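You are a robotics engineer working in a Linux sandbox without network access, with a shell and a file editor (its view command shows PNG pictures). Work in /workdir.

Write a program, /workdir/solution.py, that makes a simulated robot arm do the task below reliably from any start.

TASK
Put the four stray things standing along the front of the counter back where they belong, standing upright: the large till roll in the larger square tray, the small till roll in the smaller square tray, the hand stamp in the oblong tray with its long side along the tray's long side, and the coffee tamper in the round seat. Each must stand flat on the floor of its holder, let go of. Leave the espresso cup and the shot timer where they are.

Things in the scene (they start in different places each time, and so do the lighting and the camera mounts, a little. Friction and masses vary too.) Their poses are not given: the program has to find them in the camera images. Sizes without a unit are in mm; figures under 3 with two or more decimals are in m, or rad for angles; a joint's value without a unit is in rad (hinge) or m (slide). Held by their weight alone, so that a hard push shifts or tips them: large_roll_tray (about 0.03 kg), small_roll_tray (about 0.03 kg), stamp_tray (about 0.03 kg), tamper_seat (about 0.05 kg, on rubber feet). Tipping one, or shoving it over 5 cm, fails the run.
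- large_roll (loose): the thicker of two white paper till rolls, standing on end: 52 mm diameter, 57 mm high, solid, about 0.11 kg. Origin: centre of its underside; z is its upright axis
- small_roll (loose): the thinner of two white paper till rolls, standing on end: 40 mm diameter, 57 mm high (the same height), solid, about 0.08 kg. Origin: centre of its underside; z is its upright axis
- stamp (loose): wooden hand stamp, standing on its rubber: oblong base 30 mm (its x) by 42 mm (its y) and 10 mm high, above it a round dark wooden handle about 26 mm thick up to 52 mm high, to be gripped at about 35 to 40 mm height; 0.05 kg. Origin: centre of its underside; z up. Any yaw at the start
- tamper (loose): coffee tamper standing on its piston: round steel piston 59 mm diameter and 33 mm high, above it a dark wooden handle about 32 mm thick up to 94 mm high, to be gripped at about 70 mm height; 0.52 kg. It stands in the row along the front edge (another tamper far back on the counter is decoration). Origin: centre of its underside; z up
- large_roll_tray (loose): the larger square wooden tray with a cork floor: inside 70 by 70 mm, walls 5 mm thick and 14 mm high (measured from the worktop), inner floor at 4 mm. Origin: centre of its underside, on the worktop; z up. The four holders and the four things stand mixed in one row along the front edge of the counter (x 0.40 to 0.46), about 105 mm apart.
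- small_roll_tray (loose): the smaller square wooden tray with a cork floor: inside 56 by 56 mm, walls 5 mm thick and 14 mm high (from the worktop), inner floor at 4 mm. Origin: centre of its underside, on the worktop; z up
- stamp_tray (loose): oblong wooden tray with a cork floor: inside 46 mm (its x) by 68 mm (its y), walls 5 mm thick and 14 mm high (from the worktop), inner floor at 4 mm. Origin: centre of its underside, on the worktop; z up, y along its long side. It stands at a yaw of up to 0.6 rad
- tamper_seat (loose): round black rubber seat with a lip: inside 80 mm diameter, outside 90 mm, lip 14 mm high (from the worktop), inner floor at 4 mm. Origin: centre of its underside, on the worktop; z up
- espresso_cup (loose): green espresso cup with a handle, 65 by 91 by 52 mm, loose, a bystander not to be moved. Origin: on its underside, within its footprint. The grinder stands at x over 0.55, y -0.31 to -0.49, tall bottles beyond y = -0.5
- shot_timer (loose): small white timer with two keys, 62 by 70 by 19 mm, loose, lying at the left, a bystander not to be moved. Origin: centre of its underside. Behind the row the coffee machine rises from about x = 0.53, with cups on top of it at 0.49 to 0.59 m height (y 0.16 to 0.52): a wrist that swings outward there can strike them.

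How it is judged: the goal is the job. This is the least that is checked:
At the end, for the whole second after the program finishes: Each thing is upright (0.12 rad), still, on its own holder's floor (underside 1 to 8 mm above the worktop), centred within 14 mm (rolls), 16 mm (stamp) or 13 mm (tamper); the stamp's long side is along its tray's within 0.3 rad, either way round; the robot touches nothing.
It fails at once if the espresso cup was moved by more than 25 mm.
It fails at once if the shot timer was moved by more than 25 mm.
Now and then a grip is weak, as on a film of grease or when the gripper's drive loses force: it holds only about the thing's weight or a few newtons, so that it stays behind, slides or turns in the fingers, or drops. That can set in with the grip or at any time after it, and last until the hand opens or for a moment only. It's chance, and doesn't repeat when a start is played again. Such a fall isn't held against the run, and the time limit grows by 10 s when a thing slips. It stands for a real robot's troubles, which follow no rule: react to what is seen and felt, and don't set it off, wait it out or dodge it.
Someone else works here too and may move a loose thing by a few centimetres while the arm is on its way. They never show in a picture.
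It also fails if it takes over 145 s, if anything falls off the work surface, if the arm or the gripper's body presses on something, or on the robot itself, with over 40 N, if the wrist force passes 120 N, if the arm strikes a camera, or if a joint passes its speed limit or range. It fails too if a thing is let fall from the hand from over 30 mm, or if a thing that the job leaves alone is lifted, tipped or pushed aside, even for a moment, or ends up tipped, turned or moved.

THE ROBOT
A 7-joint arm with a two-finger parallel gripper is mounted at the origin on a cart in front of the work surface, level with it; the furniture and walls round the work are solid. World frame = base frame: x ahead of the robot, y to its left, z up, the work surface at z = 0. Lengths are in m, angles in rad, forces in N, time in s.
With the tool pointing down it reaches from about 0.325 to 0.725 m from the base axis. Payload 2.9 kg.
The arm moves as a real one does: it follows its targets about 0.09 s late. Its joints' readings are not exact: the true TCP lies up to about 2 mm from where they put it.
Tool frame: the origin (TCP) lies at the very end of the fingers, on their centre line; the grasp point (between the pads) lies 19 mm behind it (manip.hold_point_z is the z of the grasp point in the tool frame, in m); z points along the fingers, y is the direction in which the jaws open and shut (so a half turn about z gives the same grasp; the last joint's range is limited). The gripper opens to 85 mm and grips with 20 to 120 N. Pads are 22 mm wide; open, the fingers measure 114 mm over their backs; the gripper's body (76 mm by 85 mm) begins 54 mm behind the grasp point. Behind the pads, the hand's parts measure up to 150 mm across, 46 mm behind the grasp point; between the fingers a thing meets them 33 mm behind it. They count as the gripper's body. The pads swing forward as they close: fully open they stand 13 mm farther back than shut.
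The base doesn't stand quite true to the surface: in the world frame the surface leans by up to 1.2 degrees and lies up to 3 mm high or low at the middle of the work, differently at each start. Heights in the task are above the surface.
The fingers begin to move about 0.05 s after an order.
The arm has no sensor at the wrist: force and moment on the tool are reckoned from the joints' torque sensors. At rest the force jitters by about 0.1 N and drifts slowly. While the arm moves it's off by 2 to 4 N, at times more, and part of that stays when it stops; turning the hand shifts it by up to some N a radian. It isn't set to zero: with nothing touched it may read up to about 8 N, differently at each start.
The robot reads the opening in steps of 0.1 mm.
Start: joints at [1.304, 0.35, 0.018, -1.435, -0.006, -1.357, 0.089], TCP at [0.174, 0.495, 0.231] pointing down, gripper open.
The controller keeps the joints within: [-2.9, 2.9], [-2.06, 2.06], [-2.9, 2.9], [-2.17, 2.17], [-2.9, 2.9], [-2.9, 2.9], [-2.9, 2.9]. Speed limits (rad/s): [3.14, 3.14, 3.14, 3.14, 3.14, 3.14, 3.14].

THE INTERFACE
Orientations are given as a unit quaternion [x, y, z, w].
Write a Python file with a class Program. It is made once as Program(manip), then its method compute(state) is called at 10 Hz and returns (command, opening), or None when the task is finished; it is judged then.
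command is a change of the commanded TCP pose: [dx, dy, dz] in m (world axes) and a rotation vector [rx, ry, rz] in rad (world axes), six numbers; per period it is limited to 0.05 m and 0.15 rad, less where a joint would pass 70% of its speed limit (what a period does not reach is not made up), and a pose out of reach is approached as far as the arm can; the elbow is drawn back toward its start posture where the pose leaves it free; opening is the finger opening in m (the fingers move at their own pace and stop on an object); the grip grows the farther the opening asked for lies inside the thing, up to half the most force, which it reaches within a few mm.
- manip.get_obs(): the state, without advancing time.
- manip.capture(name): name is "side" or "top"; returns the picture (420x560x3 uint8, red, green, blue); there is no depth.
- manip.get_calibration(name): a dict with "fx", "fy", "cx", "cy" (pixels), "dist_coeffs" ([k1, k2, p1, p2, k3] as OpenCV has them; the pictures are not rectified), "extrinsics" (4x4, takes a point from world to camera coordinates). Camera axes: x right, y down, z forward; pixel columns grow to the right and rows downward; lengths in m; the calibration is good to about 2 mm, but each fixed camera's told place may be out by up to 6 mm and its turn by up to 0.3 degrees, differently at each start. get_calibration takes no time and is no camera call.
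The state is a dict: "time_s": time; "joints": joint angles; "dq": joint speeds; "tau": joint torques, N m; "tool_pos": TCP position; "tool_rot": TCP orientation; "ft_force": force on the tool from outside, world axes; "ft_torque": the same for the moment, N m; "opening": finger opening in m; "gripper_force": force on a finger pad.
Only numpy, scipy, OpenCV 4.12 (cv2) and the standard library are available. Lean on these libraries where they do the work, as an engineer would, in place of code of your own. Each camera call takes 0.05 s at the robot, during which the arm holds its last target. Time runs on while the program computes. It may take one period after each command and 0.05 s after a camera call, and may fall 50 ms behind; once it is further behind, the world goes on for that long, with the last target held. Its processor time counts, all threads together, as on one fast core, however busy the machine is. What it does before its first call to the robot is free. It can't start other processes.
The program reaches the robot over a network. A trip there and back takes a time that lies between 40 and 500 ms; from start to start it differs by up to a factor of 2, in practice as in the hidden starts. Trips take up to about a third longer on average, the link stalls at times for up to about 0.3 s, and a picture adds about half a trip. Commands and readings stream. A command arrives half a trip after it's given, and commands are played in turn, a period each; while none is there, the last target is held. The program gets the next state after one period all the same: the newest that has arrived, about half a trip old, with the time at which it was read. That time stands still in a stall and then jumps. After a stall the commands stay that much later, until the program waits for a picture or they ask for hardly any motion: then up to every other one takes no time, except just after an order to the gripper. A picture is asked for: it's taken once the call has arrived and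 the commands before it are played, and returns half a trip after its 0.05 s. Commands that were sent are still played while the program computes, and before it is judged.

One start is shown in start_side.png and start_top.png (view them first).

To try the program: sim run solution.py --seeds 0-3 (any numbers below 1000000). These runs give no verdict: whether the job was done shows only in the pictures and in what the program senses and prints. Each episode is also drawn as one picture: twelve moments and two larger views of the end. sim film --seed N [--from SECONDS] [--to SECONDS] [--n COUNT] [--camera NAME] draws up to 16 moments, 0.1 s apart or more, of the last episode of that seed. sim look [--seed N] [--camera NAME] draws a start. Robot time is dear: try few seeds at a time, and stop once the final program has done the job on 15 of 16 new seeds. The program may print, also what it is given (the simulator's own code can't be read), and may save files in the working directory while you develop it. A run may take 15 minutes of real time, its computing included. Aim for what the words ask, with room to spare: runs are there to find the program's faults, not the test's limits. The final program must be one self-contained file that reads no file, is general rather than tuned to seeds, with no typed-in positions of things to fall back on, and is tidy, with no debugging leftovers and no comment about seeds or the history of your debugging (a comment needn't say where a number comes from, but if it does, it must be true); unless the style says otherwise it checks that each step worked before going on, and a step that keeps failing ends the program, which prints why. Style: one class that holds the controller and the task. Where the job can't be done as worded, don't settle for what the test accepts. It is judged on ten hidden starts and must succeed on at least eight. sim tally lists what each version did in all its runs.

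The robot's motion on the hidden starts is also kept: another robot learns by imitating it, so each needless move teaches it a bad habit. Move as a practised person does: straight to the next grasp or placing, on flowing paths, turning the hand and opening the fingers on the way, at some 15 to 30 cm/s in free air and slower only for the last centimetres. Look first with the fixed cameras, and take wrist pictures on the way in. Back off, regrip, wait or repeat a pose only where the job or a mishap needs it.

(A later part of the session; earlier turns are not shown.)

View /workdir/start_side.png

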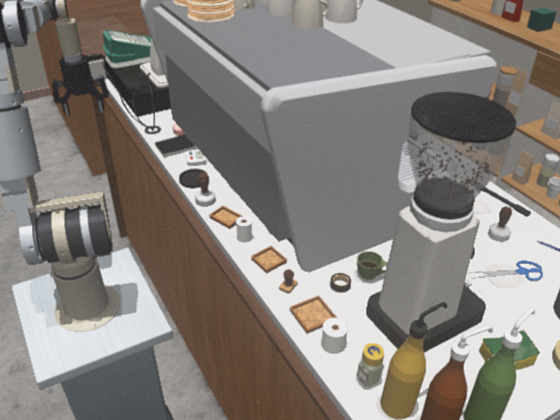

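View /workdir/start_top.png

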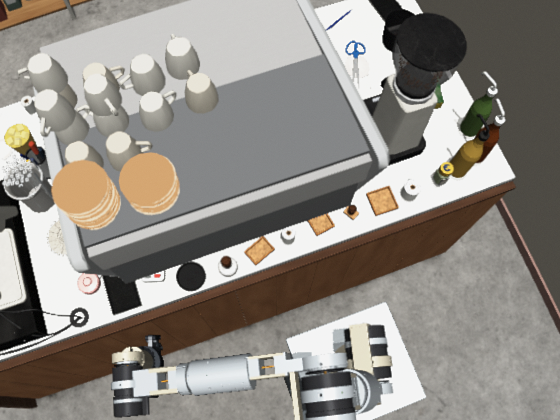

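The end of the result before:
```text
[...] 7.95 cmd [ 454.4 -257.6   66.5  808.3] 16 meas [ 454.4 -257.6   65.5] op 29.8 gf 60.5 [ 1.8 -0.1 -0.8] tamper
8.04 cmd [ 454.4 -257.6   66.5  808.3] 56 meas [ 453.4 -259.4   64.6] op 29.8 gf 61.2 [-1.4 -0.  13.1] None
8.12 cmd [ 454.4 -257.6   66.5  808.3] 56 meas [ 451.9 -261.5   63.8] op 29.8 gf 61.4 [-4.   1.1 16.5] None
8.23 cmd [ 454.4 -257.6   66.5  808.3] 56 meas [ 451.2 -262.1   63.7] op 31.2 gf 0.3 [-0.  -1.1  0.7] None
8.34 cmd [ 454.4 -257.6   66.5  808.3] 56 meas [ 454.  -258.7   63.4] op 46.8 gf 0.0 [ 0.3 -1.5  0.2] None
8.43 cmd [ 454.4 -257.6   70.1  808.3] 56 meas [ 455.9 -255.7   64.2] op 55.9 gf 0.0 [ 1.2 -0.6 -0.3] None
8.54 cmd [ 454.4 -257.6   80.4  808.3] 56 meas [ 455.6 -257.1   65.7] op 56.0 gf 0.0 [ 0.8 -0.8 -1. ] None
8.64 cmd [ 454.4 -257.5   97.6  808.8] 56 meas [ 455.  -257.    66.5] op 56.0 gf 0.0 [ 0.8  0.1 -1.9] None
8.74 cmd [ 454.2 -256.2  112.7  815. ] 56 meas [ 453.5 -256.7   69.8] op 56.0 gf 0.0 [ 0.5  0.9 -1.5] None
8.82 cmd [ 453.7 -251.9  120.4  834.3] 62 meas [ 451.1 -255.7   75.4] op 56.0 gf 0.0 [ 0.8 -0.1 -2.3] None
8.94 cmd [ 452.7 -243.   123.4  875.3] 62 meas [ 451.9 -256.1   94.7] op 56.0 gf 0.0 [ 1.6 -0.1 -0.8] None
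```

```bash
cd /workdir; cat > solution.py <<'E'
"""Puts two till rolls, a hand stamp and a coffee tamper back into their holders.

Pictures are warped into plan views of the worktop and compared with drawings of the
known shapes. One Kalman filter holds the places of all eight bodies together with the
errors of both cameras and the lean of the worktop, so that grasping and placing also
improve the calibration. The task is a generator that yields one command a period.
"""
from itertools import permutations
from types import SimpleNamespace

import cv2
import numpy as np
from scipy import fft
from scipy.ndimage import gaussian_filter1d, maximum_filter
from scipy.optimize import linear_sum_assignment
from scipy.spatial.transform import Rotation

MM = 0.001
PERIOD = 0.1
FLOOR, WALL_TOP = 4 * MM, 14 * MM

# Looks of the surfaces: (brightness relative to the worktop, redness).
WORKTOP, RUBBER = (1.0, 0.0), (0.20, 0.0)
CORK, RIM, WALL = (0.70, 0.56), (0.57, 0.60), (0.39, 0.52)
KNOB, BEECH = (0.21, 0.40), (0.54, 0.56)
PAPER_TOP, PAPER_SIDE, CORE = (1.03, 0.0), (0.67, 0.0), (0.35, 0.45)
STEEL_TOP, STEEL_SIDE = (0.87, 0.0), (0.55, 0.0)

# Plan view: rows run along x and columns along y.
PIXEL = 2 * MM
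PLAN_ORIGIN, PLAN_SHAPE = np.array([0.30, -0.56]), (150, 580)
ROW_LOW, ROW_HIGH = np.array([0.364, -0.448]), np.array([0.516, 0.432])
BLUR = {"side": (1.4, 1.0), "top": (0.9, 0.9)}      # along y and x, in pixels
CLEAR_TONES, SHADED_TONES = 0.7, 0.3    # weight of light tones without and with the arm's shadow
MISFIT = 0.7                # extra weight on pixels that a body covers but doesn't explain
MOVED = 9 * MM              # a body seen this far from its place has been moved
LEANING = 0.13              # a thing with an edge on a holder's wall leans by more

# Layout of the filter's state: two camera errors, the worktop's plane, then the bodies.
CAMERA_ERROR = {"side": slice(0, 6), "top": slice(6, 12)}
PLANE = slice(12, 15)
WORK_MIDDLE = np.array([0.43, 0.0])

# A hand pose is (x, y, z, yaw) with the fingers down; at yaw 0 the jaws shut along y.
START_TCP = np.array([0.174, 0.495, 0.231])
FAST, CARRY, NEAR, SLOW, CREEP = 0.30, 0.25, 0.08, 0.035, 0.012     # m/s
ACCELERATION = 0.7
TURN_RADIUS = 0.22          # metres of path that one radian of yaw counts for
VIEW_YAW = 0.9              # at this yaw the side camera looks between the fingers
INNER_REACH, MACHINE_FRONT, ROW_END = 0.36, 0.53, -0.455
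MAX_OPENING = 0.085
CONTACT_FORCE, BUMP_FORCE, FIRM_GRIP = 5.0, 12.0, 25.0
ATTEMPTS = 5


def turn(yaw):
    c, s = np.cos(yaw), np.sin(yaw)
    return np.array([[c, -s, 0], [s, c, 0], [0, 0, 1]])


def attitude(angles):
    """Rotation matrix of (lean towards x, lean towards y, yaw)."""
    return cv2.Rodrigues(np.array([-angles[1], angles[0], 0.0]))[0] @ turn(angles[2])


def lathe(*rings):
    """Points on a solid of revolution, from (radius, height) pairs in mm."""
    angles = np.linspace(0, 2 * np.pi, 24, endpoint=False)
    return MM * np.array([(r * np.cos(a), r * np.sin(a), z) for r, z in rings for a in angles])


def box(xs, ys, zs):
    """Corners of a box, from its bounds in mm."""
    return MM * np.array([(x, y, z) for x in xs for y in ys for z in zs], float)


def tray_shape(width, length):
    a, b = width / 2 + 1, length / 2 + 1
    walls = [((-a - 3, -a), (-b - 3, b + 3)), ((a, a + 3), (-b - 3, b + 3)),
             ((-a, a), (-b - 3, -b)), ((-a, a), (b, b + 3))]
    return ([(box((-a, a), (-b, b), (4,)), CORK)]
            + [(box(xs, ys, (2, 12.5)), WALL) for xs, ys in walls]
            + [(box(xs, ys, (12.5,)), RIM) for xs, ys in walls])


def roll_shape(radius):
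    return [(lathe((radius, 0), (radius, 57)), PAPER_SIDE),
            (lathe((radius, 57)), PAPER_TOP), (lathe((6, 57)), CORE)]


def hand_outline(opening):
    """Convex parts that generously cover the hand in a picture."""
    half = opening / 2 / MM
    parts = [box((-45, 45), (-48, 48), (68, 350))]
    for side in (-1, 1):
        parts.append(box((-14, 14), side * np.array([half - 3, half + 18]), (-2, 50)))
        parts.append(np.vstack([box((-22, 22), side * np.array([half - 3, half + 22]), (36,)),
                                box((-22, 22), (0, side * 78), (64, 115))]))
    return parts


def hand_tiers(opening):
    """Boxes round fingers, knuckles and body: half sizes across and along the jaws, and bottom."""
    return [(0.012, opening / 2 + 0.015, 0.0),
            (0.020, max(opening / 2 + 0.033, 0.064), 0.042),
            (0.043, 0.043, 0.072)]


# shape: convex parts in drawing order; dark ones are slightly undersize, as they look in pictures.
# yaws: those tried in a search. bulk: (radius, top) of cylinders round the body.
# width and grip: thickness between the jaws and height of the fingertips. play: room in the holder.
SQUARE_YAWS = np.arange(-3, 3) * np.pi / 12
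BODIES = {
    "large_roll_tray": dict(shape=tray_shape(70, 70), yaws=SQUARE_YAWS, bulk=[(0.050, WALL_TOP)]),
    "small_roll_tray": dict(shape=tray_shape(56, 56), yaws=SQUARE_YAWS, bulk=[(0.042, WALL_TOP)]),
    "stamp_tray": dict(shape=tray_shape(46, 68), yaws=np.arange(-3, 4) * np.pi / 12,
                       bulk=[(0.044, WALL_TOP)]),
    "tamper_seat": dict(shape=[(lathe((43.5, 1.5), (43.5, 13)), RUBBER)], yaws=[0.0],
                        bulk=[(0.045, WALL_TOP)]),
    "large_roll": dict(shape=roll_shape(26), yaws=[0.0], bulk=[(0.026, 0.057)],
                       home="large_roll_tray", width=0.051, grip=0.020, play=0.009),
    "small_roll": dict(shape=roll_shape(20), yaws=[0.0], bulk=[(0.020, 0.057)],
                       home="small_roll_tray", width=0.039, grip=0.020, play=0.008),
    "stamp": dict(shape=[(box((-13.6, 13.6), (-19.5, 19.5), (1, 10)), WALL),
                         (box((-13.6, 13.6), (-19.5, 19.5), (10,)), BEECH),
                         (lathe((9, 10), (11.3, 42), (8.5, 48), (5, 51.5)), KNOB)],
                  yaws=np.arange(-4, 4) * np.pi / 8, bulk=[(0.026, 0.010), (0.013, 0.052)],
                  home="stamp_tray", width=0.024, grip=0.019, play=0.011),
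    "tamper": dict(shape=[(lathe((29, 0), (29, 17.5)), STEEL_SIDE),
                          (lathe((27, 17.5), (22.5, 26), (10, 33)), STEEL_TOP),
                          (lathe((7, 33), (14.8, 77), (13, 88), (7, 92.5)), KNOB)],
                   yaws=[0.0], bulk=[(0.030, 0.033), (0.016, 0.094)],
                   home="tamper_seat", width=0.030, grip=0.053, play=0.0105),
}
HOLDERS = ("large_roll_tray", "small_roll_tray", "stamp_tray", "tamper_seat")
ROLLS = ("large_roll", "small_roll")


class Program:
    def __init__(self, manip):
        self.manip = manip
        self.bodies = {
            name: SimpleNamespace(**{"home": None, **spec}, name=name, height=spec["bulk"][-1][1],
                                  index=slice(15 + 3 * i, 18 + 3 * i), angles=np.zeros(3),
                                  touched=False, lost=False, tries=0)
            for i, (name, spec) in enumerate(BODIES.items())}
        self.things = [body for body in self.bodies.values() if body.home]
        for thing in self.things:
            thing.home = self.bodies[thing.home]
        camera_spread = [3.5 * MM] * 3 + [0.0025] * 3
        self.mean = np.zeros(15 + 3 * len(self.bodies))
        self.cov = np.diag(np.square(2 * camera_spread + [2 * MM, 0.012, 0.012]
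                                     + [0.05] * 3 * len(self.bodies)))
        self.cameras = {name: self.make_camera(name) for name in CAMERA_ERROR}
        self.state = None
        self.pose = None            # the commanded hand pose
        self.opening = MAX_OPENING
        self.held = None
        self.held_at = None         # the hand pose for which the held thing's estimate stands
        self.hold_sure = True       # whether it is known how low the held thing hangs
        self.steps = self.run()

    def compute(self, state):
        self.state = state
        try:
            return next(self.steps, None)
        except RuntimeError as reason:
            print(f"Stopped: {reason}.")
            return None

    # ---- Estimation ----

    def position(self, body):
        return self.mean[body.index].copy()

    def update(self, jacobian, innovation, noise):
        gain = np.linalg.solve(jacobian @ self.cov @ jacobian.T + noise, jacobian @ self.cov).T
        self.mean += gain @ innovation
        self.cov -= gain @ jacobian @ self.cov
        self.cov = (self.cov + self.cov.T) / 2

    def transform(self, body, matrix, shift, spread):
        """Move the body's estimate by an affine map that is known to within the spread."""
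        transition = np.eye(len(self.mean))
        transition[body.index, body.index] = matrix
        self.mean = transition @ self.mean
        self.mean[body.index] += shift
        self.cov = transition @ self.cov @ transition.T
        self.cov[body.index, body.index] += np.eye(3) * np.square(spread)

    def rest(self, body, level, spread=0.5 * MM):
        """Use the knowledge that the body stands this high above the worktop."""
        jacobian = np.zeros((1, len(self.mean)))
        jacobian[0, body.index.start + 2] = 1
        jacobian[0, PLANE] = -np.r_[1.0, self.position(body)[:2] - WORK_MIDDLE]
        self.update(jacobian, level - jacobian @ self.mean, [[spread ** 2]])

    def restart(self, body, point, level):
        """Drop all that is known of the body's place but that it stands near the point."""
        self.transform(body, np.zeros((3, 3)), point, 0.05)
        self.rest(body, level)

    def disturb(self, point):
        """Note that whatever stands near the point may have been pushed a little."""
        for body in self.bodies.values():
            if body is not self.held and np.linalg.norm(self.position(body)[:2] - point[:2]) < 0.08:
                self.transform(body, np.eye(3), 0.0, (6 * MM, 6 * MM, 0.0))
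                body.touched = True

    def carry_along(self, pose):
        """Bring the held thing's estimate up to the hand's pose."""
        angle = pose[3] - self.held_at[3]
        self.transform(self.held, turn(angle), pose[:3] - turn(angle) @ self.held_at[:3], 0.6 * MM)
        self.held.angles[2] += angle
        self.held_at = pose.copy()

    def error_terms(self, camera, point):
        """How a camera's shift and turn move a point in its eyes."""
        return np.hstack([np.eye(3), np.cross(np.eye(3), point - camera.centre).T])

    def apparent(self, camera, point):
        return point + self.error_terms(camera, point) @ self.mean[CAMERA_ERROR[camera.name]]

    def fuse(self, camera, body, sighting, spread):
        """Use a sighting, which fixes the body only across the camera's line of sight."""
        point = self.position(body)
        ray = point + (0, 0, body.height / 2) - camera.centre
        across = np.c_[np.eye(2), -ray[:2] / ray[2]]
        jacobian = np.zeros((2, len(self.mean)))
        jacobian[:, body.index] = across
        jacobian[:, CAMERA_ERROR[camera.name]] = across @ self.error_terms(camera, point)
        self.update(jacobian, across @ (sighting.point - self.apparent(camera, point)),
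                    sighting.noise + np.eye(2) * spread ** 2)

    # ---- Pictures and drawings ----

    def make_camera(self, name):
        told = self.manip.get_calibration(name)
        extrinsics = np.asarray(told["extrinsics"])
        rotation, shift = extrinsics[:3, :3], extrinsics[:3, 3]
        intrinsics = np.array([[told["fx"], 0, told["cx"]], [0, told["fy"], told["cy"]], [0, 0, 1]])
        plan_to_ray = np.c_[rotation[:, 1] * PIXEL, rotation[:, 0] * PIXEL,
                            rotation[:, :2] @ PLAN_ORIGIN + shift]
        maps = cv2.initUndistortRectifyMap(intrinsics, np.asarray(told["dist_coeffs"], float), None,
                                           np.linalg.inv(plan_to_ray), PLAN_SHAPE[::-1], cv2.CV_32FC1)
        return SimpleNamespace(name=name, centre=-rotation.T @ shift, maps=maps, light_tones=None,
                               image=None, open_worktop=None, weight=None)

    def tone(self, camera, brightness):
        """Brightness with the light tones, in which shadows show, pressed together."""
        return np.minimum(brightness, 0.5 + camera.light_tones * (brightness - 0.5))

    def photograph(self, camera, light_tones):
        """Take a picture as a plan view of tone and redness."""
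        picture = self.manip.capture(camera.name).astype(np.float32)
        plan = cv2.remap(picture, *camera.maps, cv2.INTER_CUBIC)
        first, last = ((np.array([ROW_LOW, ROW_HIGH]) - PLAN_ORIGIN) / PIXEL).astype(int)
        row = plan[first[0]:last[0]:2, first[1]:last[1]:2].reshape(-1, 3)
        plan /= np.median(row[row.sum(axis=1) > 0.9 * np.percentile(row.sum(axis=1), 90)], axis=0)
        brightness, red = plan.mean(axis=2), plan[..., 0] - plan[..., 2]
        camera.light_tones = light_tones
        camera.image = np.dstack([self.tone(camera, brightness), red / (np.abs(brightness) + 0.1)])
        if camera.open_worktop is None:
            # Long dark stretches are the counter's front and the machine, which hides part of the row.
            closed = cv2.morphologyEx(brightness - red, cv2.MORPH_CLOSE, np.ones((1, 101), np.uint8))
            light = cv2.morphologyEx(np.float32(closed > 0.8), cv2.MORPH_CLOSE, np.ones((25, 1), np.uint8))
            camera.open_worktop = cv2.erode(light, np.ones((3, 3), np.uint8))
        camera.weight = camera.open_worktop.copy()

    def mask_hand(self, camera):
        point = self.apparent(camera, self.pose[:3])
        for part in hand_outline(self.state["opening"]):
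            pixels = self.to_plan(camera, part @ turn(self.pose[3]).T + point)
            cv2.fillConvexPoly(camera.weight, cv2.convexHull(np.rint(pixels[:, ::-1]).astype(np.int32)), 0.0)

    def to_plan(self, camera, points):
        """(Row, column) at which points show in the plan view."""
        rays = points - camera.centre
        return (camera.centre[:2] - rays[:, :2] * camera.centre[2] / rays[:, 2:] - PLAN_ORIGIN) / PIXEL

    def window(self, camera, body, point, angles, border):
        """First corner and size of the part of the plan view that the body covers."""
        points = np.vstack([part for part, _ in body.shape]) @ attitude(angles).T + point
        pixels = self.to_plan(camera, points)
        corner = np.floor(pixels.min(axis=0)).astype(int) - border
        return corner, np.ceil(pixels.max(axis=0)).astype(int) + border + 1 - corner

    def crop(self, image, window, origin=(0, 0)):
        """A window of an image whose own corner lies at the origin, zero where the image ends."""
        corner, size = window[0] - origin, window[1]
        shift = np.float32([[1, 0, -corner[1]], [0, 1, -corner[0]]])
        return cv2.warpAffine(image, shift, (int(size[1]), int(size[0])), flags=cv2.INTER_NEAREST)

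    def draw(self, camera, body, point, angles, window):
        """Tone, redness and cover of a body, as blurred as in the camera."""
        fine = 3
        corner, size = window
        canvas = np.zeros((*(size * fine), 3), np.float32)
        rotation = attitude(angles).T
        for part, (brightness, redness) in body.shape:
            pixels = (self.to_plan(camera, part @ rotation + point) - corner + 0.5) * fine - 0.5
            outline = cv2.convexHull(np.rint(pixels[:, ::-1] * 16).astype(np.int32))
            cv2.fillConvexPoly(canvas, outline, (self.tone(camera, brightness), redness, 1.0), shift=4)
        sprite = cv2.resize(canvas, (int(size[1]), int(size[0])), interpolation=cv2.INTER_AREA)
        return cv2.GaussianBlur(sprite, (7, 7), BLUR[camera.name][0], sigmaY=BLUR[camera.name][1])

    def draw_scene(self, camera, places):
        """Layers for bodies at apparent places: the holders, then the things from far to near."""
        layers = []
        for name in sorted(places, key=lambda n: (n not in HOLDERS,
                                                  -np.linalg.norm(places[n].point - camera.centre))):
            body, point, angles = self.bodies[name], places[name].point, places[name].angles
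            window = self.window(camera, body, point, angles, 3)
            layers.append((body, window[0], self.draw(camera, body, point, angles, window)))
        return layers

    def surroundings(self, camera, body, layers, window):
        """In a window: the picture, what lies behind the body, and the weight of each pixel."""
        behind = np.full((*window[1], 2), (self.tone(camera, WORKTOP[0]), WORKTOP[1]), np.float32)
        weight = self.crop(camera.weight, window)
        in_front = False
        for other, corner, sprite in layers:
            if other is body:
                in_front = True
            elif (corner < window[0] + window[1]).all() and (corner + sprite.shape[:2] > window[0]).all():
                sprite = self.crop(sprite, window, corner)
                if in_front:
                    weight *= np.clip(1 - 3 * sprite[..., 2], 0, 1)
                else:
                    behind = sprite[..., :2] + (1 - sprite[..., 2:]) * behind
        return self.crop(camera.image, window), behind, weight

    # ---- Finding bodies ----

    def scan(self, camera, body, layers, low, high, height):
        """On a 4 mm grid: the fall in squared error with the body drawn there, and its best yaw.

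        The error is expanded into products of picture and drawing, so that it is a correlation.
        """
        cells = np.rint((high - low) / (2 * PIXEL)).astype(int) + 1
        gains = np.empty((len(body.yaws), *cells), np.float32)
        for columns in np.array_split(np.arange(cells[1]), 1 + cells[1] // (34 if body.home else 80)):
            count = np.array([cells[0], len(columns)])
            middle = count // 2
            point = np.r_[low + (middle + (0, columns[0])) * 2 * PIXEL, height]
            corner, size = self.window(camera, body, point, (0, 0, 0), 3 if len(body.yaws) == 1 else 9)
            area = corner - 2 * middle, size + 2 * (count - 1)
            image, behind, weight = (a[::2, ::2] for a in self.surroundings(camera, body, layers, area))
            extra = image - behind
            terms = np.dstack([2 * extra, 2 * (behind + MISFIT * image), -2 * (extra * behind).sum(axis=2),
                               -(behind ** 2 + MISFIT * image ** 2).sum(axis=2),
                               np.full_like(weight, -1 - MISFIT)]) * weight[..., None]
            padded = [fft.next_fast_len(n, real=True) for n in weight.shape]
            spectrum = fft.rfft2(terms.transpose(2, 0, 1), padded)
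            for gain, yaw in zip(gains, body.yaws):
                sprite = self.draw(camera, body, point, (0, 0, yaw), (corner, size))[::2, ::2]
                look, cover = sprite[..., :2], sprite[..., 2:]
                factors = np.dstack([look, cover * look, cover, cover ** 2, (look ** 2).sum(axis=2)])
                product = spectrum * fft.rfft2(factors.transpose(2, 0, 1), padded).conj()
                gain[:, columns] = fft.irfft2(product.sum(axis=0), padded)[:count[0], :count[1]]
        return gains.max(axis=0), np.asarray(body.yaws)[gains.argmax(axis=0)]

    def fit(self, camera, body, layers, point, angles, stiffness=0.05, lean=False):
        """Refine a body's apparent place and angles by robust least squares on the pixels.

        In the sighting, match is near 1 for a good fit and share is the part of the body in view.
        """
        window = self.window(camera, body, point, angles, 9 if lean else 7)
        image, behind, weight = self.surroundings(camera, body, layers, window)
        free = np.eye(3)[[lean, lean, len(body.yaws) > 1]] * 0.1
        prior = np.r_[0.01, 0.01, [stiffness] * len(free), 5, 5, 5]
        values, gains = np.zeros(len(prior)), []    # shift in pixels, free angles, three tints

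        def added(sprite):
            return sprite[..., :2] - sprite[..., 2:] * behind

        def place():
            return point + np.r_[values[:2] * PIXEL, 0], angles + values[2:-3] @ free

        for _ in range(10):
            at, turned = place()
            sprite = self.draw(camera, body, at, turned, window)
            drawn = added(sprite)
            misfit = image - behind - drawn
            gains.append((weight[..., None] * ((image - behind) ** 2
                                               - (1 + MISFIT * sprite[..., 2:] ** 2) * misfit ** 2)).sum())
            terms = np.stack([*(-added(slope) for slope in np.gradient(sprite, axis=(0, 1))),
                              *(added(self.draw(camera, body, at, turned + a, window)) - drawn for a in free),
                              sprite[..., :2] * (1, 0), sprite[..., :2] * (0, 1),
                              (1 - sprite[..., 2:]) * behind], axis=-1)
            residual = misfit - terms[..., -3:] @ values[-3:]
            trust = np.repeat(weight / (1 + (residual ** 2).sum(axis=2) / 0.12 ** 2), 2)
            terms = terms.reshape(-1, len(prior))
            normal = (terms.T * trust) @ terms + np.diag(prior)
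            step = np.linalg.solve(normal, terms.T @ (trust * residual.ravel()) - prior * values)
            step[:-3] = np.clip(1.3 * step[:-3], -1.5, 1.5)
            values += step
            if np.abs(step[:-3]).max() < 0.08:
                break
        contrast = (drawn ** 2).sum(axis=2)
        seen = (weight * contrast).sum() + 1e-6
        at, turned = place()
        return SimpleNamespace(point=at, angles=turned, gain=gains[-1], first_gain=gains[0], seen=seen,
                               match=gains[-1] / seen, share=seen / contrast.sum(),
                               noise=np.linalg.inv(normal)[:2, :2] * (0.4 * PIXEL) ** 2)

    def search(self, camera, body, layers, point, reach):
        """The best sighting of the body within reach of an apparent place."""
        low, high = np.maximum(point[:2] - reach, ROW_LOW), np.minimum(point[:2] + reach, ROW_HIGH)
        gains, yaws = self.scan(camera, body, layers, low, np.maximum(low, high), point[2])
        best = np.unravel_index(gains.argmax(), gains.shape)
        return self.fit(camera, body, layers, np.r_[low + np.array(best) * 2 * PIXEL, point[2]],
                        np.array([0, 0, yaws[best]]))

    def assign(self, names, places):
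        """Points at which the named bodies best explain what the placed ones leave unexplained."""
        gains = 0
        for camera in self.cameras.values():
            layers = self.draw_scene(camera, places[camera.name])
            scans = [self.scan(camera, self.bodies[name], layers, ROW_LOW, ROW_HIGH, 0.0)[0] for name in names]
            gains = gains + maximum_filter(scans, (1, 3, 3))
        grid = np.indices(gains.shape[1:]).reshape(2, -1).T * 2 * PIXEL + ROW_LOW
        gains = gains.reshape(len(names), -1)
        for place in places["side"].values():
            gains[:, np.linalg.norm(grid - place.point[:2], axis=1) < 0.055] = -1e6
        spots, unclaimed = [], gains.max(axis=0)
        for _ in range(len(names) + 2):
            distance = np.linalg.norm(grid - grid[unclaimed.argmax()], axis=1)
            spots.append(distance < 0.025)
            unclaimed[distance < 0.075] = -np.inf
        table = [[gain[spot].max() for spot in spots] for gain in gains]
        return {names[i]: np.r_[grid[spots[j]][gains[i, spots[j]].argmax()], 0.0]
                for i, j in zip(*linear_sum_assignment(table, maximize=True))}

    def survey(self):
        """Find all eight bodies with both cameras, those of the strongest contrast first."""
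        places = {name: {} for name in self.cameras}
        for camera in self.cameras.values():
            self.photograph(camera, CLEAR_TONES)
        for names in (HOLDERS, ("stamp", "tamper"), ROLLS):
            points = self.assign(names, places)
            for camera in self.cameras.values():
                layers = self.draw_scene(camera, places[camera.name])
                for name in names:
                    places[camera.name][name] = self.search(camera, self.bodies[name], layers, points[name], 0.016)
        scenes = [(camera, self.draw_scene(camera, places[camera.name])) for camera in self.cameras.values()]
        for name, body in self.bodies.items():
            good = []
            for camera, layers in scenes:
                rough = places[camera.name][name]
                sighting = self.fit(camera, body, layers, rough.point, rough.angles)
                if sighting.share > 0.3 and sighting.match > 0.2:
                    good.append((camera, sighting))
            if not good:
                raise RuntimeError(f"neither camera shows the {name}")
            self.restart(body, good[0][1].point, 0.0)
            for camera, sighting in good:
                self.fuse(camera, body, sighting, 0.8 * MM)
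            body.angles = max(good, key=lambda pair: pair[1].share)[1].angles

    def examine(self, camera, body, layers, place):
        """The body's sighting at its place, or a clearly better one elsewhere; None if it is hidden."""
        here = self.fit(camera, body, layers, place.point, place.angles, stiffness=1.0)
        if here.share < 0.3 and not body.lost:
            return None
        anywhere = body.lost or (here.match < 0.2 and body.touched)
        best = self.search(camera, body, layers, place.point, 1.0 if anywhere else 0.06)
        best.first_gain = here.first_gain
        return best if best.match > 0.35 and best.gain > here.gain + 0.1 * best.seen else here

    def with_lean(self, camera, thing, layers, sighting):
        """The thing's sighting as leaning, where that fits clearly better than as upright."""
        upright = self.fit(camera, thing, layers, sighting.point, sighting.angles * (0, 0, 1), stiffness=1.0)
        leaning = self.fit(camera, thing, layers, upright.point, upright.angles, stiffness=0.1, lean=True)
        clear = np.hypot(*leaning.angles[:2]) > LEANING and leaning.gain > upright.gain + 0.08 * upright.seen
        return leaning if clear else upright

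    def level_under(self, body, sighting):
        """Height above the worktop of what the body was seen standing on."""
        if not body.home:
            return 0.0
        if sighting.angles[:2].any():
            return (FLOOR + WALL_TOP) / 2
        distances = [np.linalg.norm(sighting.point - self.position(self.bodies[name])) for name in HOLDERS]
        return FLOOR if min(distances) < 0.03 else 0.0

    def revise_standing(self, camera, body, layers, sighting):
        expected = self.apparent(camera, self.position(body))
        moved = np.linalg.norm(sighting.point - expected) > MOVED or body.lost
        if body.home and (moved or body.touched or body.angles[:2].any()):
            sighting = self.with_lean(camera, body, layers, sighting)
            moved = moved or sighting.angles[:2].any() or body.angles[:2].any()
        body.lost = sighting.match < 0.2
        if body.lost or not (moved or body.touched):
            return
        if moved:
            self.restart(body, self.position(body) + sighting.point - expected, self.level_under(body, sighting))
        self.fuse(camera, body, sighting, 2 * MM)
        body.angles, body.touched = sighting.angles, False

    def revise_held(self, camera, sighting):
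        """A held thing that shows nearer to the camera than it should has slid down in the fingers."""
        if sighting.match < 0.4:
            return
        ray = sighting.point - camera.centre
        shift = sighting.point - self.apparent(camera, self.position(self.held))
        slide = shift[:2] @ ray[:2] / (ray[:2] @ ray[:2]) * ray[2]
        if slide > 7 * MM:
            print(f"The {self.held.name} has slid {slide / MM:.0f} mm in the fingers.")
            self.transform(self.held, np.eye(3), (0, 0, -slide), (2 * MM, 2 * MM, 5 * MM))
            self.hold_sure = False
        elif np.linalg.norm(shift) > 0.012:
            return
        self.fuse(camera, self.held, sighting, 4 * MM)

    def look(self):
        """Check all bodies with the side camera, which sees past the arm."""
        camera = self.cameras["side"]
        self.photograph(camera, SHADED_TONES)
        self.mask_hand(camera)
        if self.held:
            self.carry_along(self.pose)
        places = {name: SimpleNamespace(point=self.apparent(camera, self.position(body)), angles=body.angles)
                  for name, body in self.bodies.items()}
        sightings, pending = {}, list(places)
        # One moved body spoils its neighbours' sightings: adopt the best change, then examine them again.
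        for _ in range(5):
            layers = self.draw_scene(camera, places)
            sightings.update({name: self.examine(camera, self.bodies[name], layers, places[name])
                              for name in pending})
            changed = [name for name, s in sightings.items()
                       if s and s.match > 0.2 and np.linalg.norm(s.point - places[name].point) > MOVED]
            if not changed:
                break
            best = max(changed, key=lambda name: sightings[name].gain - sightings[name].first_gain)
            ends = np.array([places[best].point[1], sightings[best].point[1]])
            places[best] = sightings[best]
            pending = [name for name in places if np.abs(places[name].point[1] - ends).min() < 0.17]
        for name, sighting in sightings.items():
            if sighting and self.bodies[name] is self.held:
                self.revise_held(camera, sighting)
            elif sighting:
                self.revise_standing(camera, self.bodies[name], layers, sighting)

    # ---- Planning ----

    def cylinders(self, but=None):
        """Rows of (x, y, radius, top) round the standing bodies."""
        return np.array([(*(self.position(body)[:2] + body.angles[:2] * top), radius, self.position(body)[2] + top)
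                         for body in self.bodies.values() if body is not but and body is not self.held
                         for radius, top in body.bulk])

    def gaps(self, pose, half_sizes, cylinders):
        """Level distances from a rectangle at the pose to the cylinders."""
        local = (cylinders[:, :2] - pose[:2]) @ turn(pose[3])[:2, :2]
        return np.linalg.norm(np.maximum(np.abs(local) - half_sizes, 0), axis=1) - cylinders[:, 2]

    def crowding(self, pose, opening, cylinders):
        """How far the hand at a grasp or placing comes within its margins."""
        worst = 0.0
        for *half_sizes, bottom in hand_tiers(opening):
            extent = np.abs(turn(pose[3])[:2, :2]) @ half_sizes
            room = np.maximum(self.gaps(pose, half_sizes, cylinders), 3 * (pose[2] + bottom - cylinders[:, 3]))
            worst = max(worst, 0.012 - room.min(), pose[0] + extent[0] + 0.015 - MACHINE_FRONT,
                        ROW_END - pose[1] + extent[1])
        return worst

    def grasp_opening(self, thing):
        return min(thing.width + 0.038, MAX_OPENING)

    def release_opening(self, thing):
        return thing.width + 0.024

    def needed_turn(self, thing):
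        """The least turn that lays the thing's long side along its holder's."""
        if len(thing.yaws) == 1:
            return 0.0
        return (thing.home.angles[2] - thing.angles[2] + np.pi / 2) % np.pi - np.pi / 2

    def grasp_pose(self, thing):
        """The grasp with room at both ends of the job; shutting along a lean sets the thing straight."""
        lean = thing.angles[:2]
        grasp = self.position(thing) + np.r_[lean * (thing.grip - self.manip.hold_point_z), thing.grip]
        placing = self.position(thing.home) + (0, 0, FLOOR + thing.grip)
        angle, cylinders = self.needed_turn(thing), self.cylinders(thing)

        def cost(yaw):
            return (200 * self.crowding(np.r_[grasp, yaw], self.grasp_opening(thing), cylinders)
                    + 100 * self.crowding(np.r_[placing, yaw + angle], self.release_opening(thing), cylinders)
                    + 200 * (lean @ turn(yaw)[:2, 0]) ** 2
                    + 0.5 * (yaw + angle / 2 - VIEW_YAW) ** 2 + 0.3 * abs(yaw - self.pose[3]))

        return np.r_[grasp, min([self.pose[3], *(np.arange(-14, 19) * 0.1 - angle / 2)], key=cost)]

    def placing_pose(self):
        """The hand pose that stands the held thing in the middle of its holder."""
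        thing, cylinders = self.held, self.cylinders()
        offset = self.position(thing) - self.held_at[:3]
        seat = self.position(thing.home) + (0, 0, FLOOR)

        def pose(angle):
            return np.r_[seat - turn(angle) @ offset, self.held_at[3] + angle]

        def cost(angle):
            return (200 * self.crowding(pose(angle), self.release_opening(thing), cylinders) + abs(angle)
                    + 100 * (abs(pose(angle)[3]) > 2.2))

        if len(thing.yaws) == 1:
            return pose(min(np.arange(-15, 16) * 0.1, key=cost))
        return pose(min(self.needed_turn(thing) + np.array([-np.pi, 0, np.pi]), key=cost))

    def safe_height(self, pose, opening, cylinders):
        """The lowest height at which the hand and its load pass over everything at this place."""
        tops, heights = cylinders[:, 3], [0.0]
        for *half_sizes, bottom in hand_tiers(opening):
            heights.extend(tops[self.gaps(pose, half_sizes, cylinders) < 0.015] + 0.018 - bottom)
        if self.held:
            hanging = self.held_at[2] - self.position(self.held)[2]
            heights.extend(tops[self.gaps(pose, 0.0, cylinders) < self.held.bulk[0][0] + 0.015] + 0.024 + hanging)
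        return max(heights)

    def above(self, pose, rise, opening):
        """The pose raised by at least the rise, and clear of everything."""
        return np.r_[pose[:2], max(pose[2] + rise, self.safe_height(pose, opening, self.cylinders())), pose[3]]

    def route(self, goal, opening, lift=0.0):
        """Waypoints that go straight up by the lift, arch over what is between and end at the goal."""
        poses = np.linspace(self.pose, goal, 41)
        poses[1:-1, :2] *= np.maximum(INNER_REACH / np.linalg.norm(poses[1:-1, :2], axis=1, keepdims=True), 1)
        cylinders = self.cylinders()
        heights = np.array([self.safe_height(pose, opening, cylinders) for pose in poses])
        heights[0] = max(heights[0], self.pose[2] + lift)
        heights[-1] = max(heights[-1], goal[2])
        start = 0
        while start < len(poses) - 1:
            slopes = (heights[start + 1:] - heights[start]) / np.arange(1, len(poses) - start)
            end = start + 1 + slopes.argmax()
            poses[start:end + 1, 2] = np.linspace(heights[start], heights[end], end + 1 - start)
            start = end
        return [*poses, goal]

    def descent(self, target, opening):
        """Waypoints that come over the target, if the hand isn't there yet, and go straight down."""
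        over = np.r_[target[:2], self.pose[2], target[3]]
        if np.linalg.norm(over[:2] - self.pose[:2]) < MOVED:
            return [over, target]
        return [*self.route(self.above(over, 0.0, opening), opening), target]

    def next_thing(self, things):
        """The first thing of the order with the least travel and the least lifting over others."""
        def cost(order):
            places = {thing.name: self.position(thing) for thing in self.things}
            hand, total = self.pose[:3], 0.0
            for thing in order:
                start, end = places.pop(thing.name), self.position(thing.home)
                passed = [self.bodies[name].height for name, place in places.items()
                          if (place[1] - start[1]) * (place[1] - end[1]) < 0]
                blocked = any(np.linalg.norm(place - end) < 0.06 for place in places.values())
                total += np.linalg.norm(start - hand) + 5 * max(passed, default=0.0) + 10 * blocked
                hand = places[thing.name] = end
            return total

        return min(permutations(things), key=cost)[0]

    # ---- Control ----

    def measured_pose(self):
        axis = Rotation.from_quat(self.state["tool_rot"]).apply([1, 0, 0])
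        return np.r_[self.state["tool_pos"], np.arctan2(axis[1], axis[0])]

    def command(self, pose):
        step, self.pose = pose - self.pose, np.array(pose)
        return np.r_[step[:3], 0, 0, step[3]], self.opening

    def timed(self, waypoints, speed, zones=(), end_speed=0.0):
        """One pose a period along the waypoints, with rounded corners and bounded acceleration.

        Zones are (length, speed) pairs that slow the end of the way.
        """
        scale = np.array([1, 1, 1, TURN_RADIUS])
        points = np.array([self.pose, *waypoints]) * scale
        marks = np.r_[0, np.cumsum(np.linalg.norm(np.diff(points, axis=0), axis=1) + 1e-9)]
        even = np.linspace(0, marks[-1], int(marks[-1] / (2 * MM)) + 4)
        path = np.stack([np.interp(even, marks, column) for column in points.T], axis=1)
        path = np.pad(path, ((30, 30), (0, 0)), "reflect", reflect_type="odd")
        path = gaussian_filter1d(path, 7, axis=0)[30:-30]
        lengths = np.linalg.norm(np.diff(path, axis=0), axis=1) + 1e-9
        marks = np.r_[0, np.cumsum(lengths)]
        bend = np.linalg.norm(np.gradient(np.gradient(path, marks, axis=0), marks, axis=0), axis=1)
        limit = np.minimum(speed, np.sqrt(ACCELERATION / (bend + 1e-6)))
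        for length, zone_speed in zones:
            limit = np.where(marks[-1] - marks < length, np.minimum(limit, zone_speed), limit)
        limit[0], limit[-1] = 0.0, end_speed
        speeds = np.sqrt((limit ** 2 + 2 * ACCELERATION * np.abs(marks - marks[:, None])).min(axis=1))
        times = np.r_[0, np.cumsum(2 * lengths / (speeds[1:] + speeds[:-1]))]
        ticks = np.linspace(0, times[-1], int(np.ceil(times[-1] / PERIOD)) + 1)[1:]
        return np.stack([np.interp(ticks, times, column) for column in path.T], axis=1) / scale

    def grip_lost(self):
        return self.held is not None and self.state["opening"] < self.opening + 0.005

    def follow(self, poses, force_limit=np.inf):
        """Play the poses; False if the grip is lost or something pushes the hand up."""
        unloaded = self.state["ft_force"][2]
        for i, pose in enumerate(poses):
            if self.state["ft_force"][2] - unloaded > force_limit:
                yield self.command(np.r_[self.pose[:2], self.state["tool_pos"][2] + 0.5 * MM, self.pose[3]])
                return False
            if self.grip_lost():
                for ahead in (pose, poses[min(i + 1, len(poses) - 1)]):
                    yield self.command((2 * self.pose + ahead) / 3 if ahead is not pose else (self.pose + 2 * ahead) / 3)
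                return False
            yield self.command(pose)
        return True

    def set_fingers(self, opening):
        """Order an opening and wait until the fingers have got there or have stopped on something."""
        self.opening = opening
        start = before = self.state
        while self.state["time_s"] < start["time_s"] + 2.5:
            yield self.command(self.pose)
            now = self.state
            if abs(now["opening"] - opening) < 0.005:
                return
            if now["time_s"] > before["time_s"] + PERIOD / 2:
                if abs(now["opening"] - before["opening"]) < 0.6 * MM < abs(now["opening"] - start["opening"]) / 8:
                    return
                before = now

    # ---- The task ----

    def fetch(self, thing):
        """Go to the thing and grasp it. Afterwards it is held, unless something went wrong."""
        opening = self.grasp_opening(thing)
        hover = self.above(self.grasp_pose(thing), thing.height - thing.grip + 0.03, opening)
        way = self.timed(self.route(hover, max(opening, self.opening)), FAST)
        yield from self.follow(way[:4])
        self.opening = opening
        yield from self.follow(way[4:])
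        self.look()
        if thing.lost:
            print(f"The {thing.name} is not to be seen standing.")
            yield from self.stand_back()
            return
        if self.is_home(thing):
            return
        way = self.timed(self.descent(self.grasp_pose(thing), opening), CARRY, [(0.035, NEAR)])
        if (yield from self.follow(way, BUMP_FORCE)):
            yield from self.grip(thing)
        else:
            print(f"The fingers ran into something at the {thing.name}.")
        if not self.held:
            self.disturb(self.pose)

    def grip(self, thing):
        """Shut the fingers and check what they hold; a grip that feels weak is taken once more."""
        shut = max(thing.width - 0.022, 0.0)
        yield from self.set_fingers(shut)
        if self.state["opening"] > shut + 0.005 and self.state["gripper_force"] < FIRM_GRIP:
            print(f"The grip on the {thing.name} feels weak.")
            yield from self.set_fingers(self.release_opening(thing))
            yield from self.set_fingers(shut)
        width, pose = self.state["opening"], self.measured_pose()
        if np.linalg.norm(pose[:3] - self.pose[:3]) > 0.006:
            self.pose = pose
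        if thing.name in ROLLS:
            felt = min((self.bodies[name] for name in ROLLS), key=lambda roll: abs(roll.width - width))
            if felt is not thing and abs(felt.width - width) < 0.003 and not felt.tries:
                print(f"This is the {felt.name}.")
                thing.index, felt.index, thing = felt.index, thing.index, felt
        if abs(width - thing.width) > 0.006:
            print(f"The grasp of the {thing.name} is {width / MM:.0f} mm wide.")
            yield from self.set_fingers(self.grasp_opening(thing))
            return
        self.held, self.held_at, self.hold_sure = thing, pose, not thing.angles[:2].any()
        jaw = turn(pose[3])[:, 1]
        along = np.outer(jaw, jaw)
        self.transform(thing, np.eye(3) - along, along @ pose[:3], MM if self.hold_sure else 4 * MM)
        thing.angles = thing.angles * (0, 0, 1)

    def deliver(self):
        """Carry the held thing to its holder and stand it there; False if it slips away."""
        thing, width = self.held, self.state["opening"]
        # The hand rises straight past the thing's top, so that one that stays behind isn't pushed over.
        lift = thing.height - thing.grip + 0.018
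        for last_try in (False, True):
            hover = self.above(self.placing_pose(), 0.04, width)
            if not (yield from self.follow(self.timed(self.route(hover, width, lift), CARRY))):
                return False
            self.look()
            self.hold_sure &= abs(self.state["opening"] - width) < 1.5 * MM
            target = self.placing_pose()
            doubt = 0.0 if self.hold_sure else 6 * MM
            way = self.timed(self.descent(target + (0, 0, 2 * MM, 0), width), CARRY,
                             [(0.04, NEAR), (0.012 + 2 * doubt, SLOW)], CREEP)
            creep = [way[-1] - (0, 0, depth, 0) for depth in np.arange(MM, 0.009 + doubt, CREEP * PERIOD)]
            free = yield from self.follow([*way, *creep], CONTACT_FORCE)
            if self.grip_lost():
                return False
            self.carry_along(self.pose)
            early = self.pose[2] - target[2] > 5 * MM + doubt
            if last_try or not early:
                break
            print(f"The {thing.name} touched too early.")
            self.disturb(self.pose)
            self.transform(thing, np.eye(3), 0.0, 4 * MM)
            lift = 0.0
        if free or early or not self.hold_sure:
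            self.transform(thing, np.eye(3), 0.0, (3 * MM, 3 * MM, 0.02))
        self.rest(thing, FLOOR, 1.5 * MM)
        self.held, thing.touched = None, True
        yield from self.set_fingers(self.release_opening(thing))
        if self.state["opening"] < thing.width + 0.008:
            raise RuntimeError(f"the fingers don't let go of the {thing.name}")
        return True

    def recover(self):
        """After a slip: open the empty hand, get it out of the way and find the thing again."""
        thing, self.held = self.held, None
        print(f"The {thing.name} slipped from the fingers.")
        self.restart(thing, self.pose[:3], 0.0)
        self.disturb(self.pose)
        thing.lost = True
        self.opening = self.grasp_opening(thing)
        yield from self.rise()
        self.look()

    def rise(self):
        """Go straight up until the side camera sees what is under the hand."""
        goal = self.above(self.pose, 0.0, self.opening)
        goal[2] = max(goal[2] + 0.012, 0.105)
        yield from self.follow(self.timed([goal], FAST))

    def stand_back(self):
        """Take the hand and its shadow off the row and look again."""
        goal = np.r_[0.33, self.pose[1], max(self.pose[2], 0.13), self.pose[3]]
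        yield from self.follow(self.timed(self.route(goal, self.opening), FAST))
        self.look()

    def is_home(self, thing):
        offset = np.linalg.norm((self.position(thing) - self.position(thing.home))[:2])
        return (not thing.lost and not thing.angles[:2].any() and offset < thing.play + 2 * MM
                and abs(self.needed_turn(thing)) < 0.25)

    def run(self):
        self.pose = np.r_[START_TCP, self.measured_pose()[3]]
        self.survey()
        while stray := [thing for thing in self.things if not self.is_home(thing)]:
            thing = self.next_thing(stray)
            thing.tries += 1
            if thing.tries > ATTEMPTS:
                raise RuntimeError(f"the {thing.name} is not in its holder after {ATTEMPTS} attempts")
            yield from self.fetch(thing)
            if not self.held:
                continue
            if not (yield from self.deliver()):
                yield from self.recover()
            elif all(map(self.is_home, self.things)):
                yield from self.rise()
                self.look()
        print("All four things stand in their holders.")
E
python3 - <<'E'
s=open('solution.py').read()
a=s.index("        for i, pose in enumerate(poses):\n            if self.state[\"ft_force\"]");b=s.index("    def set_fingers")
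s=s[:a]+'''        for pose in poses:
            if self.state["ft_force"][2] - unloaded > force_limit:
                yield self.command(np.r_[self.pose[:2], self.state["tool_pos"][2] + 0.5 * MM, self.pose[3]])
                return False
            if self.grip_lost():
                step = pose - self.pose
                for share in (0.7, 0.3):
                    yield self.command(self.pose + share * step)
                return False
            yield self.command(pose)
        return True

'''+s[b:]
open('solution.py','w').write(s)
E
cat > devtail.py <<'E'


import pickle, time, os
_P = Program
DROP = None
class Spy:
    def __init__(s, m, rec): s.m, s.rec, s.hold_point_z = m, rec, m.hold_point_z
    def get_calibration(s, n):
        c = s.m.get_calibration(n); s.rec['cal'][n] = c; return c
    def capture(s, n):
        i = s.m.capture(n); s.rec['calls'].append(('capture', i)); return i
class Program(_P):
    def __init__(s, m):
        np.set_printoptions(precision=1, suppress=True, linewidth=200)
        s.rec = dict(cal={}, calls=[], log=[], notes=[], snaps=[]); s.touches = []; s.n = 0; s.count = {}
        super().__init__(Spy(m, s.rec))
    def look(s, *a, **k):
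        s.rec['snaps'].append((len(s.rec['calls']), pickle.dumps((s.mean, s.cov, s.bodies, s.held, s.held_at, s.pose, s.state))))
        was = {n: s.position(b) for n, b in s.bodies.items()}
        super().look(*a, **k)
        for n, b in s.bodies.items():
            d = (s.position(b) - was[n]) * 1000
            if b is not s.held and (np.linalg.norm(d) > 6 or b.lost or b.angles[:2].any()):
                print(' dev t=%.1f' % s.state['time_s'], n, d, 'lost' if b.lost else '', b.angles.round(2).tolist())
    def rest(s, body, level, spread=0.5 * MM):
        if spread == 1.5 * MM: s.touches.append(round(1000 * float(s.position(body)[2] - s.position(body.home)[2] - FLOOR), 1))
        super().rest(body, level, spread)
    def compute(s, st):
        s.rec['calls'].append(('state', st))
        try: r = super().compute(st)
        except Exception:
            import traceback; print(traceback.format_exc()); r = None
        s.rec['log'].append((st, s.pose.copy(), s.opening, s.held.name if s.held else None))
        if r is not None and DROP: r = DROP(s, r)
        if r is None:
            key = '%04d' % (abs(s.rec['cal']['side']['extrinsics'][0][3]) * 1e7 % 1e4)
            print(' dev rec', key, 'touch', s.touches, {t.name: ((s.position(t)-s.position(t.home))[:2]*1000).round(1).tolist() for t in s.things}, 'yaw %.2f' % s.needed_turn(s.bodies['stamp']))
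            pickle.dump(s.rec, open('/workdir/data/s%s.pkl' % key, 'wb'))
        return r
E
echo 'cat solution.py devtail.py > dev.py' > build.sh; sh build.sh; rm head.py percep.py task.py
cat > off.py <<'E'
import pickle,glob,time,sys,numpy as np,cv2
import solution as S
np.set_printoptions(precision=1,suppress=True,linewidth=200)
def show(a,c): return np.clip(np.dstack([a[...,0]-a[...,1]/4,a[...,0],a[...,0]+a[...,1]/4])*200/(.5+.5*c.light_tones),0,255).astype('u1')[::-1,::-1]
class M:
    hold_point_z=-.0187
    def __init__(s,cal,pics): s.cal=cal;s.pics=list(pics)
    def capture(s,n): return s.pics.pop(0)
    def get_calibration(s,n): return s.cal[n]
def load(f):
    d=pickle.load(open(f,'rb'))
    if 'calls' in d: return M(d['cal'],[v for k,v in d['calls'] if k=='capture'])
    return M({c:d[c+'_cal'] for c in('side','top')},[d['side'],d['top']])
if __name__=='__main__':
  lsa=S.linear_sum_assignment
  def spy(t,maximize):
    t=np.array(t);i,j=lsa(t,maximize=True);best=t[i,j].sum();m=[]
    for a,b in zip(i,j):
        u=t.copy();u[a,b]=-1e6;x,y=lsa(u,maximize=True);m.append(best-u[x,y].sum())
    out.append('%s/%s'%(t[i,j],np.array(m)));return i,j
  S.linear_sum_assignment=spy
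  for tones in map(float,sys.argv[2:]):
    S.CLEAR_TONES=tones;print(tones)
    for f in sorted(glob.glob('data/'+sys.argv[1])):
      out=[];p=S.Program(load(f));ms=[];fu=p.fuse;p.fuse=lambda c,b,s,x:(ms.append(s.match),fu(c,b,s,x));t=time.process_time();p.survey()
      print(f[5:-4],'%.2f'%(time.process_time()-t),*out,len(ms),'%.2f'%min(ms),p.mean[12:15]*1000)
E
OMP_NUM_THREADS=1 python3 off.py 'p*' .5 .7 1
```

```text
0.5
p0_857 0.28 [235.3 226.2 210.2 213.6]/[107.1  99.5  99.5 250.4] [81.3 84.3]/[73.1 84.7] [12.8 33.2]/[7.1 7.1] 16 0.94 [ 0.  -0.1 10.7]
p1_560 0.28 [325.1 242.4 186.3 286.1]/[147.4  77.1  77.1 319.9] [85.6 69.2]/[94.  71.1] [19.   8.8]/[9.2 6.4] 16 0.92 [ 0.3  1.5 13.9]
p2_814 0.26 [326.7 186.9 151.9 242.9]/[169.4  84.3  83.4 280.6] [76.9 70.1]/[65.5 70.9] [15.1 33.9]/[12.9 12.9] 16 0.90 [-0.4  0.3 -3.6]
p3_435 0.27 [316.8 198.6 233.2 210.2]/[143.   78.9  78.9 266.1] [74.7 71.9]/[74.7 73.8] [ 6.2 18.7]/[ 6.2 10.6] 16 0.53 [-0.6 -2.1  1.7]
p4_56 0.27 [215.8 192.2 208.5 183.2]/[100.8  98.8  98.8 188. ] [59.7 49. ]/[50.8 47.6] [13.2 39.5]/[8.9 8.9] 16 0.54 [ 0.1 -1.6  0.6]
p5_439 0.26 [301.9 207.3 198.7 225.1]/[132.7  68.7  68.7 337. ] [70.1 51.4]/[82.9 53.7] [11.1  9.5]/[6.1 6.1] 16 0.87 [0.5 1.7 1.3]
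p6_495 0.26 [285.6 216.8 188.6 284.4]/[142.1  97.9  97.9 332.8] [92.5 60.5]/[92.4 62.2] [17.3 13.3]/[9.5 8.6] 16 0.90 [-0.   1.9 19.8]
p7_765 0.28 [313.3 183.2 218.6 262.3]/[171.2  98.4  98.4 316.4] [72.6 72. ]/[70.7 71.6] [18.2 14.2]/[11.1  9.7] 16 0.68 [-0.1  0.9 15.2]
0.7
p0_857 0.28 [261.4 253.7 233.1 300.6]/[119.6 112.9 112.9 348.7] [ 99.5 111.8]/[ 82.5 112.7] [21.8 43.7]/[12.3 12.3] 16 0.96 [-0.   0.6 10.6]
p1_560 0.28 [355.7 266.7 203.2 398.7]/[164.   85.9  85.9 438.7] [105.8  90.2]/[109.8  93.4] [28.9 15. ]/[15.5 10.2] 16 0.96 [ 0.2  1.7 14.2]
p2_814 0.27 [367.6 210.2 168.9 341.4]/[197.   97.2  87.5 391. ] [94.8 92.3]/[74.7 93.6] [25.4 46. ]/[20.7 20.7] 16 0.92 [-0.4  0.9 -3.6]
p3_435 0.27 [341.5 215.4 253.5 295.8]/[165.1  92.2  92.2 372.6] [90.3 93.2]/[90.3 96.9] [10.5 27. ]/[10.5 17.6] 16 0.51 [-0.6 -1.9  2. ]
p4_56 0.27 [238.9 214.3 231.9 263.4]/[106.6 114.9 106.6 265.6] [76.4 72.3]/[50.6 68. ] [23.5 51.5]/[15.6 15.6] 16 0.61 [ 0.1 -1.4  0.6]
p5_439 0.26 [343.  233.1 223.5 321.5]/[155.1  81.3  81.3 452.3] [88.3 70.5]/[102.  75.] [20.2 17.1]/[11.4 11.4] 16 0.91 [0.5 1.5 1.3]
p6_495 0.28 [318.2 236.9 204.  394. ]/[162.1 113.6 113.6 461.1] [110.4  81.5]/[110.3  81.4] [29.9 24.2]/[16.  15.3] 16 0.97 [-0.   2.  20.3]
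p7_765 0.30 [358.3 206.7 245.4 366.6]/[202.8 113.6 113.6 438.1] [91.6 96.9]/[82.6 96.1] [32.5 24.9]/[19.5 16.5] 16 0.74 [-0.1  0.9 15.5]
1.0
p0_857 0.28 [316.  309.8 280.4 458.4]/[145.1 139.5 139.5 526.8] [134.  163.4]/[101.3 165.3] [40.4 66.2]/[23.3 23.3] 16 0.98 [-0.1  1.5 10.7]
p1_560 0.28 [418.9 316.2 238.  601.3]/[197.5 103.3 103.3 651.9] [145.4 131.6]/[150.2 137.7] [50. 28.]/[28.7 18.2] 16 0.99 [ 0.1  1.7 15.2]
p2_814 0.28 [450.3 257.5 204.1 520.2]/[231.7 122.7  95.7 591.1] [128.8 133.3]/[ 93.3 139.9] [46.7 69.8]/[36.3 36.3] 16 0.94 [-0.4  1.1 -3.5]
p3_435 0.28 [392.2 250.1 295.4 451.2]/[208.6 118.7 118.7 565.4] [119.9 133.1]/[119.8 140.6] [19.6 42.7]/[19.6 31.7] 16 0.51 [-0.6 -1.8  2.2]
p4_56 0.28 [287.6 260.2 280.9 410.4]/[120.7 148.  120.7 407. ] [108.4 116.6]/[ 57.6 105.3] [44.9 76.6]/[29.4 29.4] 16 0.71 [ 0.1 -1.1  0.8]
p5_439 0.27 [425.7 285.9 274.4 497.8]/[199.8 106.4 106.4 660.3] [123.  106.7]/[120.9 114.3] [39.4 33. ]/[22.6 22.6] 16 0.94 [0.5 1.2 1.3]
p6_495 0.28 [382.8 277.7 235.4 591. ]/[202.1 144.2 144.2 691.2] [144.1 120.9]/[139.3 120.3] [55.9 46.8]/[28.8 28.8] 16 0.98 [-0.   1.9 20.6]
p7_765 0.28 [448.5 254.8 299.4 555. ]/[263.7 143.7 143.7 657.1] [127.6 144.2]/[ 99.2 142.7] [62.5 47.1]/[36.4 30.5] 16 0.81 [-0.2  1.1 15.8]
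```

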